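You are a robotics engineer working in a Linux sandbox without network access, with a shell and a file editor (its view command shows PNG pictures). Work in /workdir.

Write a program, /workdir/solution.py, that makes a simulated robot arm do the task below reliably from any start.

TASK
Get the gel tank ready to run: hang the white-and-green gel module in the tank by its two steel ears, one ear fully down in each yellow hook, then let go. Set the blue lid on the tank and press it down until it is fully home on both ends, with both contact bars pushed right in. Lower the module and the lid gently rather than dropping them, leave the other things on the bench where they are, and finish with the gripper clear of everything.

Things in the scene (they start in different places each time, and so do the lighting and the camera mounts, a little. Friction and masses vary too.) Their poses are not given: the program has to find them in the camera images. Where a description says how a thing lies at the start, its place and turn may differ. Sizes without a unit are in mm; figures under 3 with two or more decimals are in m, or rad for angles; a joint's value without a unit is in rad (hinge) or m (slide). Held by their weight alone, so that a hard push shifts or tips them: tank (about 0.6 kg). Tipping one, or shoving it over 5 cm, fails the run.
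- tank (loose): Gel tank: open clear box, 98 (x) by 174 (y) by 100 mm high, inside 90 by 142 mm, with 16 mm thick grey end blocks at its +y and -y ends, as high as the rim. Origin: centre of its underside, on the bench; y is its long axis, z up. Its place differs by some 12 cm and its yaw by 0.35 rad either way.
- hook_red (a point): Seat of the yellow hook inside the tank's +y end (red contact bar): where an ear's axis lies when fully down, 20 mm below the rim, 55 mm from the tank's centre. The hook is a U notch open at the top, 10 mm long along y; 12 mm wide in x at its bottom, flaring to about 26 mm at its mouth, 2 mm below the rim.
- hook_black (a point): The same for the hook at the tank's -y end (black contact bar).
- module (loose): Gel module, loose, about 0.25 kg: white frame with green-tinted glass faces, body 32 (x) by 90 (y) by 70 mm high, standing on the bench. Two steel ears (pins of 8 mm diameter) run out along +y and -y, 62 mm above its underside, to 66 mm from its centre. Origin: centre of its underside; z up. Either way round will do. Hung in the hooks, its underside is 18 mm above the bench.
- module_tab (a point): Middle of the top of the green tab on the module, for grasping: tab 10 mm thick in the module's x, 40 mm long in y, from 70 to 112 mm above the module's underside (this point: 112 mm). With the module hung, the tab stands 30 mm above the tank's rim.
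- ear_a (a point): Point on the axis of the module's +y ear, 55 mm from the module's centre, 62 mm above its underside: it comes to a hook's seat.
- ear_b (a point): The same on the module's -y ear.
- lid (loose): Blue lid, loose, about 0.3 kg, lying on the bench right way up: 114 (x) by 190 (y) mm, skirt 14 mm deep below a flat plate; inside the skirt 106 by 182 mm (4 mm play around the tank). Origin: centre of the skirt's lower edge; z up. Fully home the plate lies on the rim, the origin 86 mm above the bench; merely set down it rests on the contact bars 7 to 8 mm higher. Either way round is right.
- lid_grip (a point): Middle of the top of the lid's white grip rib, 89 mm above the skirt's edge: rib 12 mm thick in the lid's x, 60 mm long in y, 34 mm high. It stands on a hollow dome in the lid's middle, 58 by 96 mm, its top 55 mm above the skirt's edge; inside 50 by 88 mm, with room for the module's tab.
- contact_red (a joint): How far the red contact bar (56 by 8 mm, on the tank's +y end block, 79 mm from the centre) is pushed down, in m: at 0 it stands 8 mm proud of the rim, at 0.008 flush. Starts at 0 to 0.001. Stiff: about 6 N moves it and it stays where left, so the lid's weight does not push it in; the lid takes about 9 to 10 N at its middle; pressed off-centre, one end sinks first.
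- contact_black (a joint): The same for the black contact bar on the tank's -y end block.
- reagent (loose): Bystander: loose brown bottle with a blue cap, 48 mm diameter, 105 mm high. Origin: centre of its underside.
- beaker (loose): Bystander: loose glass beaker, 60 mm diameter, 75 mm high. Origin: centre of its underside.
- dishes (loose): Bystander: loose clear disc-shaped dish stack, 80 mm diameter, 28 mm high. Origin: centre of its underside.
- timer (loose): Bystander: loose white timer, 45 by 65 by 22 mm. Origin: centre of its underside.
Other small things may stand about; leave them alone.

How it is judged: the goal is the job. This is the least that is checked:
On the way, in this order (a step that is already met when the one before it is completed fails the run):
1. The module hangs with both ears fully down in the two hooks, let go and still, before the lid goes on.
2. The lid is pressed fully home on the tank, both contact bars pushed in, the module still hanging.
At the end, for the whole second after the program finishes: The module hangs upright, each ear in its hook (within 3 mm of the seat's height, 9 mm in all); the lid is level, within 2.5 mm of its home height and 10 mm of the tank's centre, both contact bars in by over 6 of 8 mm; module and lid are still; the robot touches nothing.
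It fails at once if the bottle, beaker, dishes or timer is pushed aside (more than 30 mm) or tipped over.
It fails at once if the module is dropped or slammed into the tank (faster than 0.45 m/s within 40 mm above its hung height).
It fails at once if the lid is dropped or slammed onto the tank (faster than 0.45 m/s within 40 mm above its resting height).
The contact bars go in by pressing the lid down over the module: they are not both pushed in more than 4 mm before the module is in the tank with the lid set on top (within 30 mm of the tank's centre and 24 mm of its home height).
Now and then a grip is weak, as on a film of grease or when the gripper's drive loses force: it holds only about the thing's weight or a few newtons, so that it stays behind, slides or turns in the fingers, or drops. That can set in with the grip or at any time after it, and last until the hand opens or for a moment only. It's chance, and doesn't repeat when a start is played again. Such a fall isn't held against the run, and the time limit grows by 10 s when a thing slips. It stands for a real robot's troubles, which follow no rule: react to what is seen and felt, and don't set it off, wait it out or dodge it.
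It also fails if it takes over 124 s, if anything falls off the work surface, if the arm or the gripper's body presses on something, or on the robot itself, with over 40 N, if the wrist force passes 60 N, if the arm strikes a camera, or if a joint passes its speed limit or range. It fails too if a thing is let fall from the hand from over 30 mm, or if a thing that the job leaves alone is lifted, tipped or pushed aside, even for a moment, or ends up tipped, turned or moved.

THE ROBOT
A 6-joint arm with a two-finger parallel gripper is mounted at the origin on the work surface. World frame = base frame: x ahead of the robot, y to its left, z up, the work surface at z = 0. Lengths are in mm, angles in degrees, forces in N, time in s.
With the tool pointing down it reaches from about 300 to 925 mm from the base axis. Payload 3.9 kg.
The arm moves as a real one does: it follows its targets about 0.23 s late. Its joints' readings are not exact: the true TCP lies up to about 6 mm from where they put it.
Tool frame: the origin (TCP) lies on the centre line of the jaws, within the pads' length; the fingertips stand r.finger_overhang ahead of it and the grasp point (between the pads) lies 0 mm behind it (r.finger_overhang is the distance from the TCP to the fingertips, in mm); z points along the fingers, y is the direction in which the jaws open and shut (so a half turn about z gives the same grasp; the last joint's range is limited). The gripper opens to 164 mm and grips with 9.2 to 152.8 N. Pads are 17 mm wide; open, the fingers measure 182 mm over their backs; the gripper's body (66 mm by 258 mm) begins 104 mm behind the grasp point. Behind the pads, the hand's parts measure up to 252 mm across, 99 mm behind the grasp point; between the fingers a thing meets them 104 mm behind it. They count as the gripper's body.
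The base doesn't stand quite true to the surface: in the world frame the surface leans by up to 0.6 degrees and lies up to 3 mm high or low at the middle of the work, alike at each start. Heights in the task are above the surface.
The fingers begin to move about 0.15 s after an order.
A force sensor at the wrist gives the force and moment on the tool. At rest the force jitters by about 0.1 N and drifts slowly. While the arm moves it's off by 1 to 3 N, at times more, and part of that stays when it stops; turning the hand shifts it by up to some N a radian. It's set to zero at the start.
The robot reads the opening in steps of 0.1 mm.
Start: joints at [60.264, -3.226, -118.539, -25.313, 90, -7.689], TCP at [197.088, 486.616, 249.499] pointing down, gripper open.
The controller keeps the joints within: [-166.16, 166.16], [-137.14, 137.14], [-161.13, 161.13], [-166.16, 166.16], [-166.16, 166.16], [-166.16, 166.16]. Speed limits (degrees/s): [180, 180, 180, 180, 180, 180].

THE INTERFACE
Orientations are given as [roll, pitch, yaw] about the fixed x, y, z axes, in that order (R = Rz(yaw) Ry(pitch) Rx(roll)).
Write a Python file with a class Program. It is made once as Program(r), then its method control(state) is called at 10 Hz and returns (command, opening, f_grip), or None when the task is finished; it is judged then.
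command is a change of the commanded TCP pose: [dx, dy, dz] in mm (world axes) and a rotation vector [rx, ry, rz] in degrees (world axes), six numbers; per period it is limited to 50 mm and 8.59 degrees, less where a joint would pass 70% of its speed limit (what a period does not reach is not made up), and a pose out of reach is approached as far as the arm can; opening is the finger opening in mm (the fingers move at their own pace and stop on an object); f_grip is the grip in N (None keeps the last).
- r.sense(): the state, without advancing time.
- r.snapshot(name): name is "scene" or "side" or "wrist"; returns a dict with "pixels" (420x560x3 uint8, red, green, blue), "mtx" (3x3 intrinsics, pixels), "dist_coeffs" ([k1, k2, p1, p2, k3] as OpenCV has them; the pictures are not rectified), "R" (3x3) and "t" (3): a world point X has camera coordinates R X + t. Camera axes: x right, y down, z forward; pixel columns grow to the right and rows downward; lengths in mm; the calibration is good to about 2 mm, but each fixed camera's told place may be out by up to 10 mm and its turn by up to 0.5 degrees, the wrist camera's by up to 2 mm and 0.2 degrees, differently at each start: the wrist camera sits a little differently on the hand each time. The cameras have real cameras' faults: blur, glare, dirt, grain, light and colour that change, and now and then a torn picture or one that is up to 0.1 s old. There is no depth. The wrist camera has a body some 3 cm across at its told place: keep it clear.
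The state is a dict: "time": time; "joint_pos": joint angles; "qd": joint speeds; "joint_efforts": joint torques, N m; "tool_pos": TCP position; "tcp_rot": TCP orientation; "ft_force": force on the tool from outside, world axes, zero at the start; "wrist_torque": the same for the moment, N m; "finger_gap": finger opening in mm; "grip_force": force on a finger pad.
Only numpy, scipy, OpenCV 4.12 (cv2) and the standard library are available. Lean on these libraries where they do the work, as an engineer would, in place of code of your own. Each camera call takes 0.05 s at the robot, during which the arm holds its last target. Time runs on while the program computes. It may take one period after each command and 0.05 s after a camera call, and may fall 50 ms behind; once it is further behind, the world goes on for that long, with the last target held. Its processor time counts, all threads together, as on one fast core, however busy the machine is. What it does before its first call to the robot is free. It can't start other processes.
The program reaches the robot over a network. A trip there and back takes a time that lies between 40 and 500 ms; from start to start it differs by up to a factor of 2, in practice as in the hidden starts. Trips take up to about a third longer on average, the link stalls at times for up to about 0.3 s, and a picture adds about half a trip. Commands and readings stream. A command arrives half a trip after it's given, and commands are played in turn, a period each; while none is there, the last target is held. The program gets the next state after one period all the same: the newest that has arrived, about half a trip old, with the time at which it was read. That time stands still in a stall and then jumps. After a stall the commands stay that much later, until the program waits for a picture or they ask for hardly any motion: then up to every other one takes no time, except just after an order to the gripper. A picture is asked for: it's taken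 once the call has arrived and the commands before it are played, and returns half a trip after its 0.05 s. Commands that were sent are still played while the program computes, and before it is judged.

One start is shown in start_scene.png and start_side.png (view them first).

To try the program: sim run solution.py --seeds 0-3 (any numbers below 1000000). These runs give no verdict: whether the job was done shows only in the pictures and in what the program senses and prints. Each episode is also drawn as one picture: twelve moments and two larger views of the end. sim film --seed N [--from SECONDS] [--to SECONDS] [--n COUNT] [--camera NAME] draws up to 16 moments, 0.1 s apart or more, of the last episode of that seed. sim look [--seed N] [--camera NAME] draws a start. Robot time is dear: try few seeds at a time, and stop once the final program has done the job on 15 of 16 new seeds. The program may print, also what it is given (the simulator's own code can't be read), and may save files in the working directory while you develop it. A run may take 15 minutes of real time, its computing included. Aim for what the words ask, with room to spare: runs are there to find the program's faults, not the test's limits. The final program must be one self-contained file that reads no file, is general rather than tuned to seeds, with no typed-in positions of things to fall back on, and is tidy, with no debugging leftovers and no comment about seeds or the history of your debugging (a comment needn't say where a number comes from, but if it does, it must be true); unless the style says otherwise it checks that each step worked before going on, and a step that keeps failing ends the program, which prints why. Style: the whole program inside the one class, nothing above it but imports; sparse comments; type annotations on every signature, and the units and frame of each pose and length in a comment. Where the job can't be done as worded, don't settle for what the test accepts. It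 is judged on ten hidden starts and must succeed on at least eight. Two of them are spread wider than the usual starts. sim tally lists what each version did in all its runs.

View /workdir/start_scene.png

View /workdir/start_side.png

```bash
cd /workdir; ls -la; sim --help; sim run --help; sim look --help; sim film --help; nproc; python3 -V; python3 -c "import matplotlib"
```

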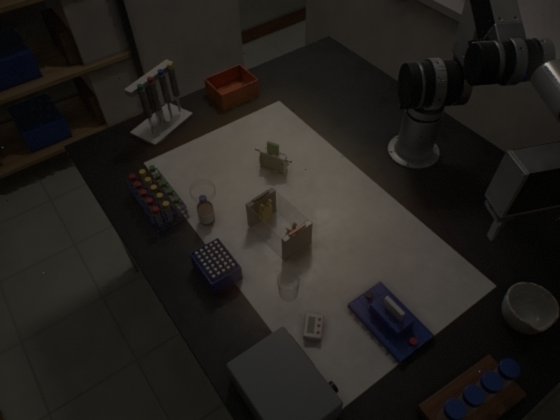

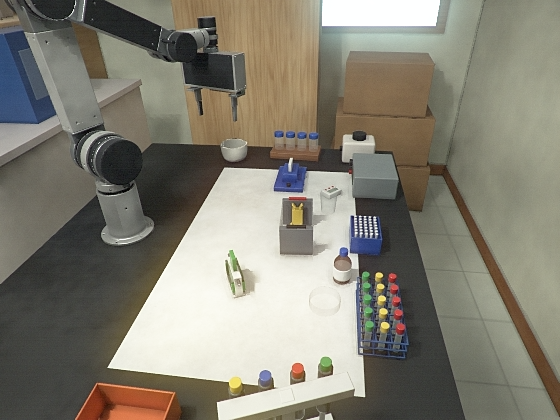

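```text
total 576
drwxr-xr-x  3 agent agent   4096 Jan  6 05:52 .
drwxr-xr-x 23 root  root    4096 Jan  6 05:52 ..
drwxr-xr-x  2 agent agent   4096 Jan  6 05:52 pics
-rw-r--r--  1 agent agent 241350 Jan  1  1970 start_scene.png
-rw-r--r--  1 agent agent 334130 Jan  1  1970 start_side.png
usage: sim [-h] {run,look,film,tally} ...

positional arguments:
  {run,look,film,tally}

options:
  -h, --help            show this help message and exit
usage: sim run [-h] [--seeds SEEDS] [--film] program

positional arguments:
  program

options:
  -h, --help     show this help message and exit
  --seeds SEEDS
  --film
usage: sim look [-h] [--seed SEED] [--camera CAMERA]

options:
  -h, --help       show this help message and exit
  --seed SEED
  --camera CAMERA
usage: sim film [-h] [--seed SEED] [--from START] [--to STOP] [--n N]
                [--camera CAMERA]

options:
  -h, --help       show this help message and exit
  --seed SEED
  --from START
  --to STOP
  --n N
  --camera CAMERA
4
Python 3.13.15
Traceback (most recent call last):
  File "<string>", line 1, in <module>
    import matplotlib
ModuleNotFoundError: No module named 'matplotlib'
```

```bash
cd /workdir; for s in 1 2 3 4 5 6; do for c in scene side wrist; do sim look --seed $s --camera $c; done; done; ls pics; python3 -c "import cv2,scipy,numpy;print(cv2.__version__,scipy.__version__,numpy.__version__)"; sim tally
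```

```text
picture: /workdir/pics/look_1.png
picture: /workdir/pics/look_2.png
picture: /workdir/pics/look_3.png
picture: /workdir/pics/look_4.png
picture: /workdir/pics/look_5.png
picture: /workdir/pics/look_6.png
picture: /workdir/pics/look_7.png
picture: /workdir/pics/look_8.png
picture: /workdir/pics/look_9.png
picture: /workdir/pics/look_10.png
picture: /workdir/pics/look_11.png
picture: /workdir/pics/look_12.png
picture: /workdir/pics/look_13.png
picture: /workdir/pics/look_14.png
picture: /workdir/pics/look_15.png
picture: /workdir/pics/look_16.png
picture: /workdir/pics/look_17.png
picture: /workdir/pics/look_18.png
look_1.png
look_10.png
look_11.png
look_12.png
look_13.png
look_14.png
look_15.png
look_16.png
look_17.png
look_18.png
look_2.png
look_3.png
look_4.png
look_5.png
look_6.png
look_7.png
look_8.png
look_9.png
4.12.0 1.16.1 2.3.5
no runs yet
```

```bash
cd /workdir; mkdir -p dev; cat > dev/mont.py <<'E'
import cv2,sys,numpy as np
def mont(ims,n,out):
    ims=list(ims)
    while len(ims)%n: ims.append(np.zeros_like(ims[0]))
    cv2.imwrite(out,np.vstack([np.hstack(ims[i:i+n]) for i in range(0,len(ims),n)]))
if __name__=='__main__':
    mont([cv2.imread(f) for f in sys.argv[3:]],int(sys.argv[2]),sys.argv[1])
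E
python3 dev/mont.py dev/a.png 3 pics/look_{1..9}.png; python3 dev/mont.py dev/b.png 3 pics/look_{10..18}.png
```

View /workdir/dev/a.png

View /workdir/dev/b.png

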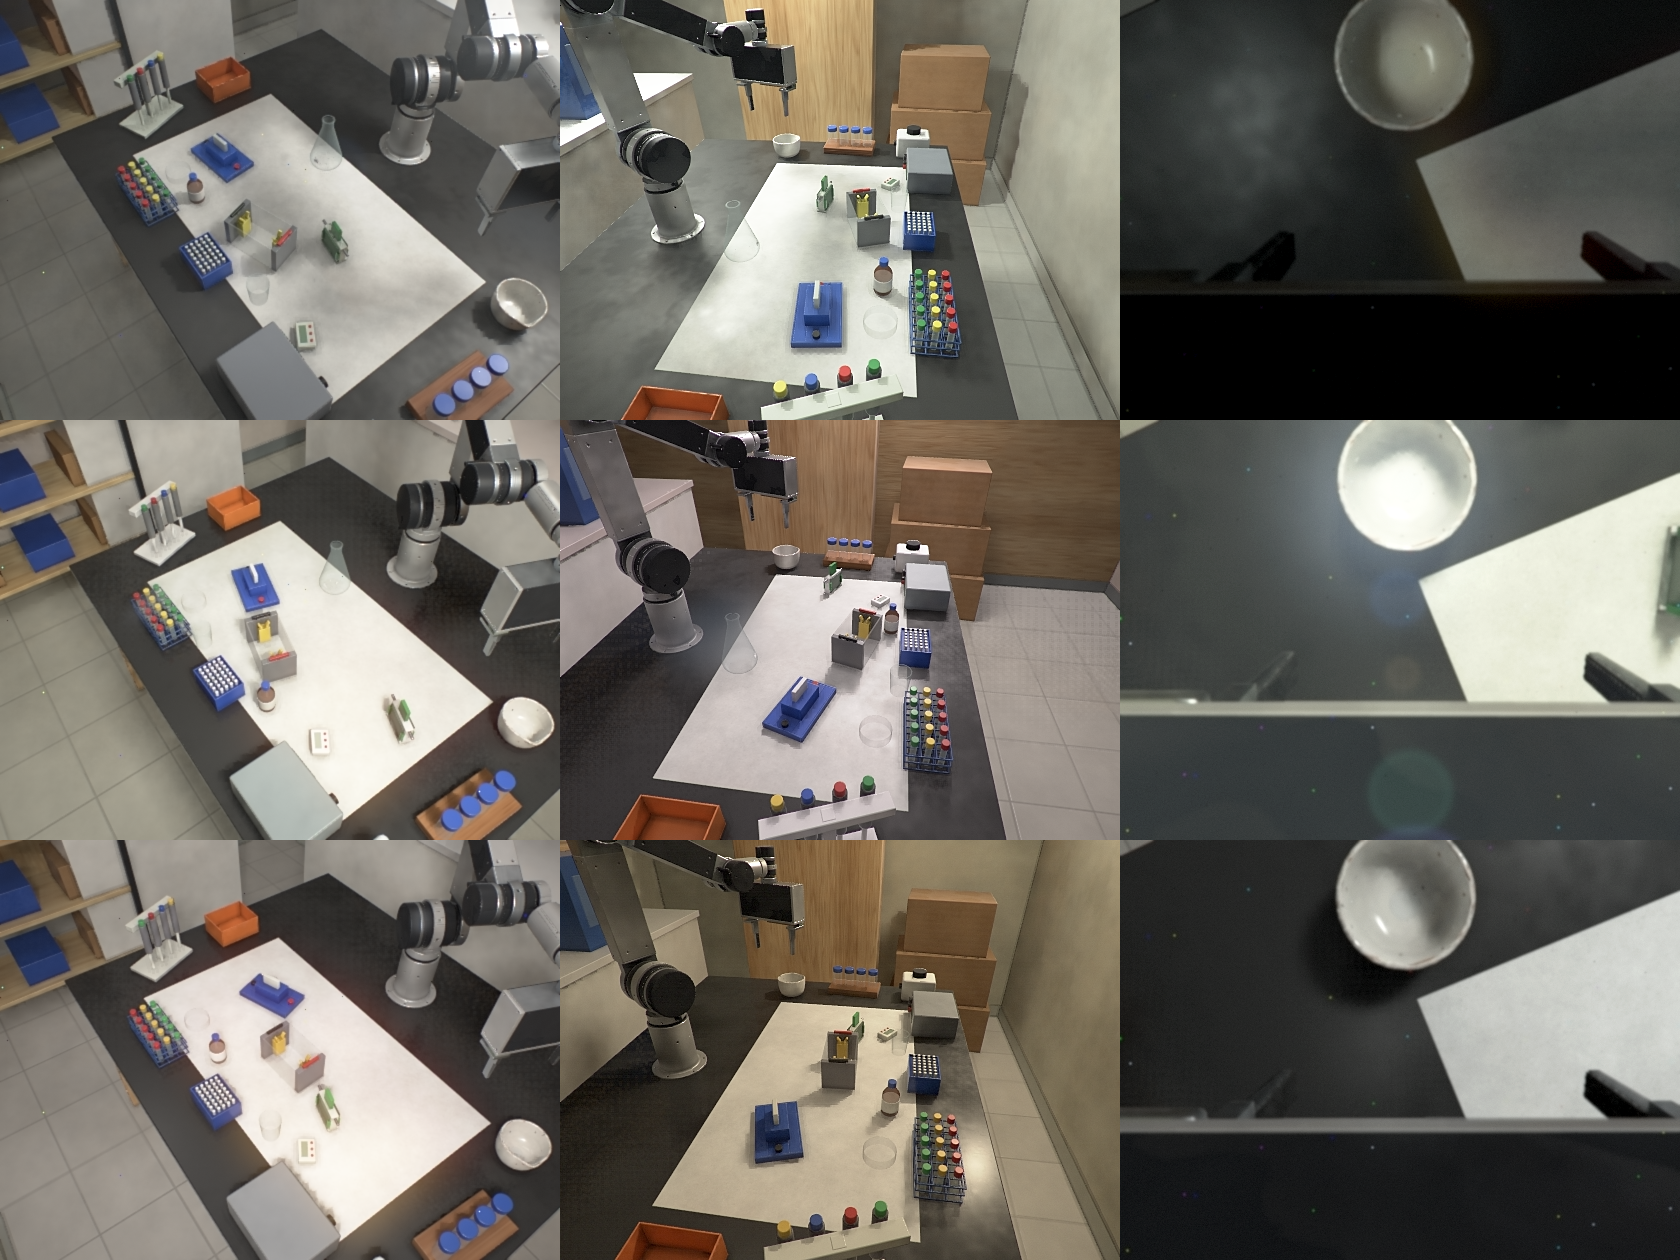

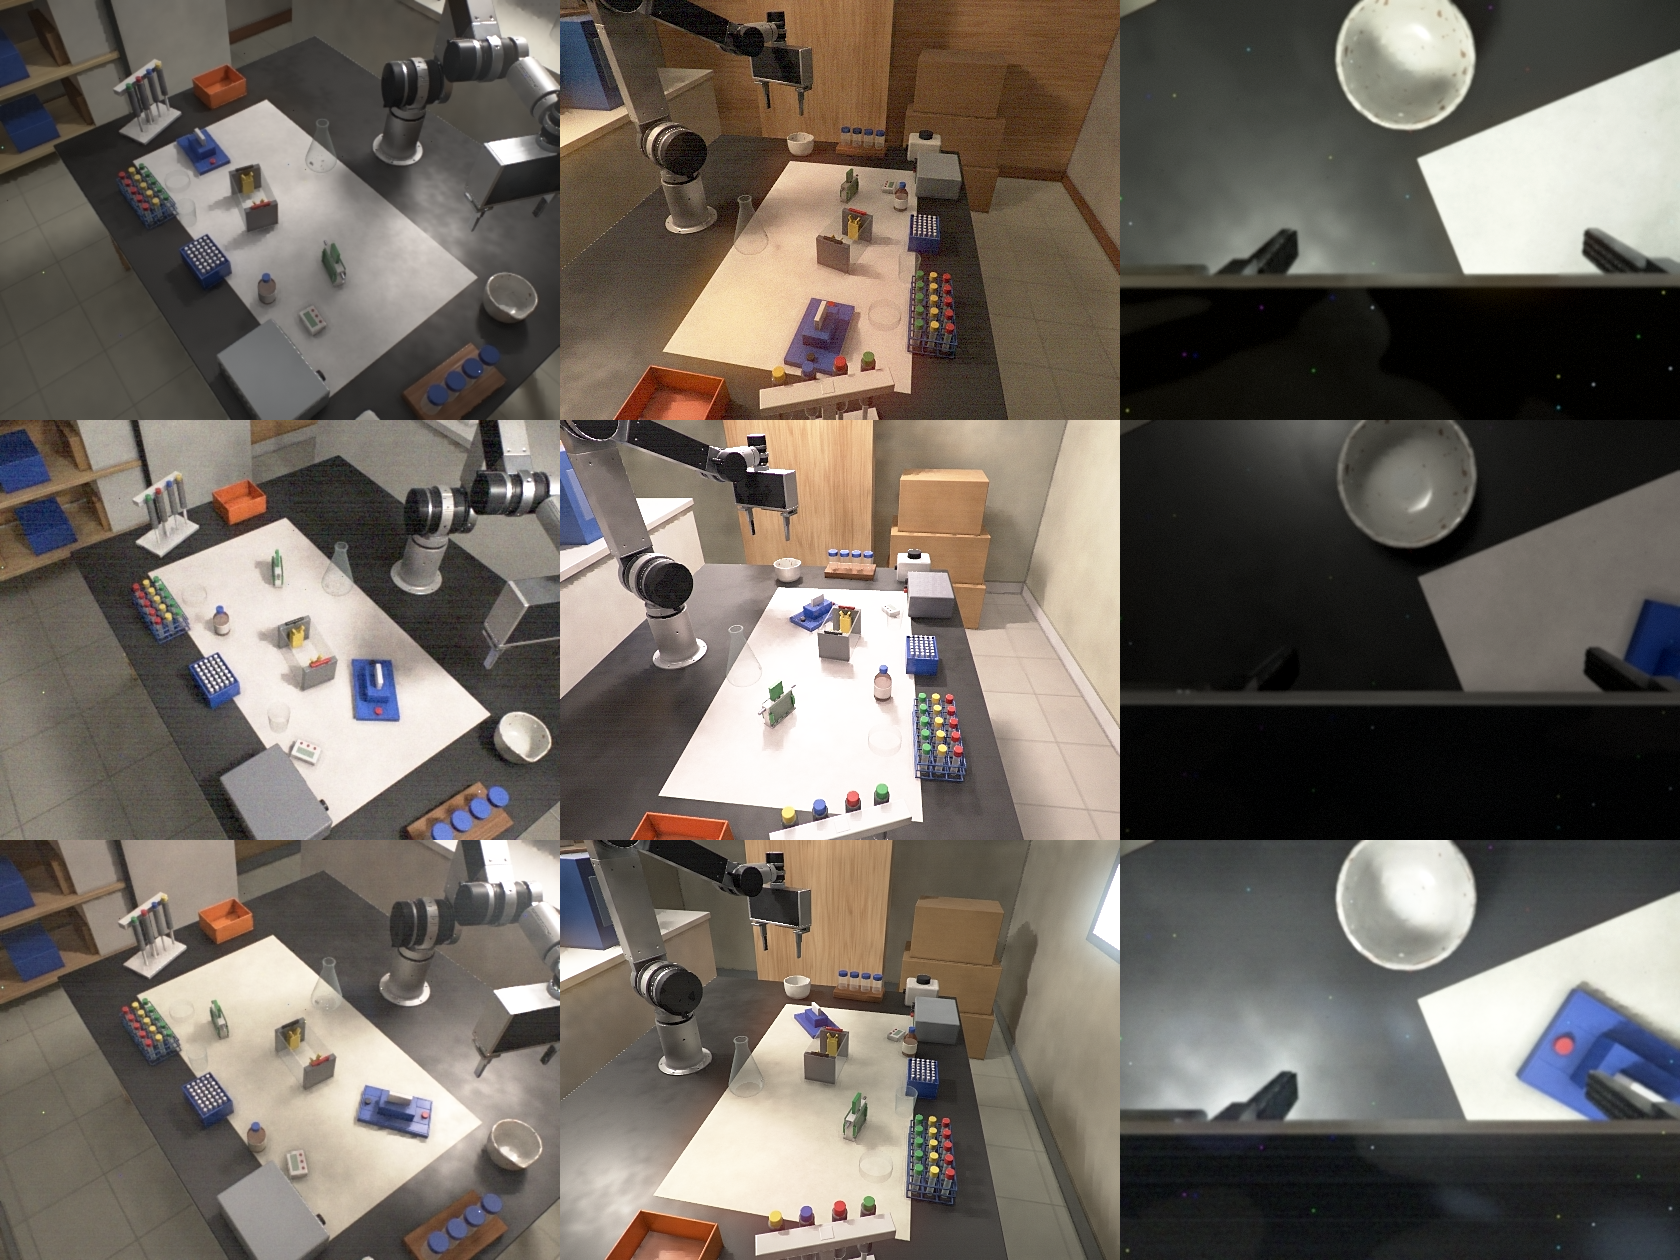

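```bash
cd /workdir; mkdir -p data; cat > dev/c0.py <<'E'
import numpy as np, pickle, time
from scipy.spatial.transform import Rotation as Rot
class Program:
    def __init__(s,r):
        s.r=r; s.g=s.run(); s.log=[]; s.shots=[]
    def control(s,st):
        s.st=st; s.log.append(st)
        return next(s.g,None)
    def snap(s,n):
        d=s.r.snapshot(n); d['name']=n; d['st']=s.r.sense(); s.shots.append(d); return d
    def move(s,p,yaw,op=60):
        R=Rot.from_euler('xyz',[180,0,yaw],degrees=True)
        dp=np.array(p)-s.p; dr=(R*s.R.inv()).as_rotvec(degrees=True)
        n=int(max(np.linalg.norm(dp)/20,np.linalg.norm(dr)/5,3))+1
        u=np.linspace(0,1,n+1); u=u*u*(3-2*u)
        for k in np.diff(u): yield (list(dp*k)+list(dr*k),op,20)
        s.p=np.array(p,float); s.R=R
        for k in range(10): yield ([0]*6,op,20)
    def run(s):
        np.set_printoptions(precision=3,suppress=True)
        print(s.st, s.r.finger_overhang, [a for a in dir(s.r) if a[0]!='_'])
        s.p=np.array(s.st['tool_pos']); s.R=Rot.from_euler('xyz',s.st['tcp_rot'],degrees=True)
        for n in ['scene','side','wrist']:
            d=s.snap(n); print(n,d['mtx'],d['dist_coeffs'],d['R'],-np.array(d['R']).T@d['t'],d['st']['time'])
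        print('cam in tool',s.R.inv().apply(-np.array(d['R']).T@d['t']-s.p), np.array(d['R'])@s.R.as_matrix())
        y0=s.st['tcp_rot'][2]
        for p,yaw in [([450,280,260],y0),([450,280,260],y0-45),([480,0,260],y0-67),([480,-250,260],y0-67),([480,-250,180],y0-67)]:
            yield from s.move(p,yaw,100)
            d=s.snap('wrist'); print(d['st'],s.p)
        pickle.dump((s.log,s.shots),open('data/c0.pkl','wb'))
E
sim run dev/c0.py --seeds 1
```

```text
seed 1: ran (17.29 s)
  peaks (forces smoothed over 0.04 s; joint_speed as a share of its limit): {'wrist_N': 1.94, 'joint_speed': 0.34}
  printed:
    {'time': 0.0, 'joint_pos': array([  60.264,   -3.206, -118.576,  -25.29 ,   90.001,   -7.688]), 'qd': array([-0.006,  0.016, -0.107,  0.007,  0.069,  0.057]), 'joint_efforts': array([ -0.152, -26.817,  29.464,  -7.782,  -0.029,   0.007]), 'tool_pos': array([196.878, 486.264, 248.89 ]), 'tcp_rot': array([-179.988,    0.078,   67.952]), 'ft_force': array([0., 0., 0.]), 'wrist_torque': array([0.01 , 0.006, 0.004]), 'grip_force': 0.0, 'finger_gap': 164.04} 11.0 ['PlanningError', 'finger_overhang', 'sense', 'snapshot']
    scene [[472.15   0.   279.5 ]
     [  0.   472.15 209.5 ]
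     [  0.     0.     1.  ]] [0. 0. 0. 0. 0.] [[-0.81   0.587  0.012]
     [ 0.452  0.636 -0.626]
     [-0.375 -0.501 -0.78 ]] [1039.403  689.737 1101.379] 0.4167
    side [[378.099   0.    283.572]
     [  0.    377.621 209.751]
     [  0.      0.      1.   ]] [-0.056  0.064  0.001  0.001 -0.021] [[ 0.993  0.119 -0.03 ]
     [ 0.04  -0.547 -0.836]
     [-0.115  0.829 -0.547]] [ 688.326 -932.834  715.533] 0.9583
    wrist [[426.463   0.    285.357]
     [  0.    426.463 199.443]
     [  0.      0.      1.   ]] [0. 0. 0. 0. 0.] [[ 0.927 -0.376 -0.   ]
     [-0.366 -0.901  0.232]
     [-0.087 -0.215 -0.973]] [209.534 569.256 472.285] 1.5167
    cam in tool [  81.37   -19.467 -223.503] [[-0.001  1.    -0.   ]
     [-0.973 -0.001 -0.23 ]
     [-0.23  -0.     0.973]]
    {'time': 4.975, 'joint_pos': array([  24.276,   -3.21 , -116.602,  -23.458,   90.044,  -43.674]), 'qd': array([ 0.047, -0.04 , -0.006, -0.023, -0.005, -0.051]), 'joint_efforts': array([ -2.984, -22.55 ,  33.57 ,  -6.901,   0.246,  -0.269]), 'tool_pos': array([450.22 , 280.346, 260.63 ]), 'tcp_rot': array([179.986,  -0.078,  67.95 ]), 'ft_force': array([-0.172,  0.315, -0.197]), 'wrist_torque': array([-0.   ,  0.005,  0.003]), 'grip_force': 0.0, 'finger_gap': 99.96000000000001} [450. 280. 260.]
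    {'time': 7.575, 'joint_pos': array([  24.307,   -3.21 , -116.602,  -23.475,   89.986,    1.355]), 'qd': array([-0.004,  0.021,  0.018, -0.043, -0.031, -0.032]), 'joint_efforts': array([  2.61 , -22.964,  31.021,  -8.7  ,  -0.364,   0.275]), 'tool_pos': array([450.267, 280.349, 260.691]), 'tcp_rot': array([179.988,  -0.083,  22.952]), 'ft_force': array([-0.357,  0.103,  0.139]), 'wrist_torque': array([-0.006, -0.01 ,  0.005]), 'grip_force': 0.0, 'finger_gap': 99.96000000000001} [450. 280. 260.]
    {'time': 10.7417, 'joint_pos': array([  -8.367,  -10.492, -122.776,  -22.359,   89.998,   -9.319]), 'qd': array([ 0.066,  0.061, -0.029,  0.051, -0.016, -0.02 ]), 'joint_efforts': array([ -2.909, -15.949,  33.791,  -8.709,   0.282,  -0.274]), 'tool_pos': array([480.209,   0.346, 260.591]), 'tcp_rot': array([179.986,  -0.074,   0.952]), 'ft_force': array([-0.682,  0.045,  0.012]), 'wrist_torque': array([-0.02 , -0.011, -0.001]), 'grip_force': 0.0, 'finger_gap': 99.96000000000001} [480.   0. 260.]
    {'time': 13.65, 'joint_pos': array([ -34.945,   -1.697, -115.178,  -23.549,   90.04 ,  -35.899]), 'qd': array([0.004, 0.049, 0.054, 0.036, 0.   , 0.06 ]), 'joint_efforts': array([ -2.86 , -23.792,  33.606,  -8.716,   0.233,  -0.282]), 'tool_pos': array([ 480.212, -249.628,  260.603]), 'tcp_rot': array([179.993,  -0.079,   0.954]), 'ft_force': array([-0.588,  0.227,  0.146]), 'wrist_torque': array([-0.017, -0.021, -0.003]), 'grip_force': 0.0, 'finger_gap': 99.96000000000001} [ 480. -250.  260.]
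    {'time': 15.825, 'joint_pos': array([ -34.946,    4.696, -123.618,  -38.386,   90.042,  -35.897]), 'qd': array([ 0.056,  0.016,  0.013,  0.051, -0.018,  0.006]), 'joint_efforts': array([ -2.843, -26.512,  23.667,  -8.717,   0.026,  -0.263]), 'tool_pos': array([ 480.24 , -249.651,  180.613]), 'tcp_rot': array([179.992,  -0.082,   0.952]), 'ft_force': array([-0.703, -0.056, -0.092]), 'wrist_torque': array([-0.025, -0.022, -0.01 ]), 'grip_force': 0.0, 'finger_gap': 99.96000000000001} [ 480. -250.  180.]
seed 1 drawn, picture: /workdir/pics/film_1_1.png
1 run
```

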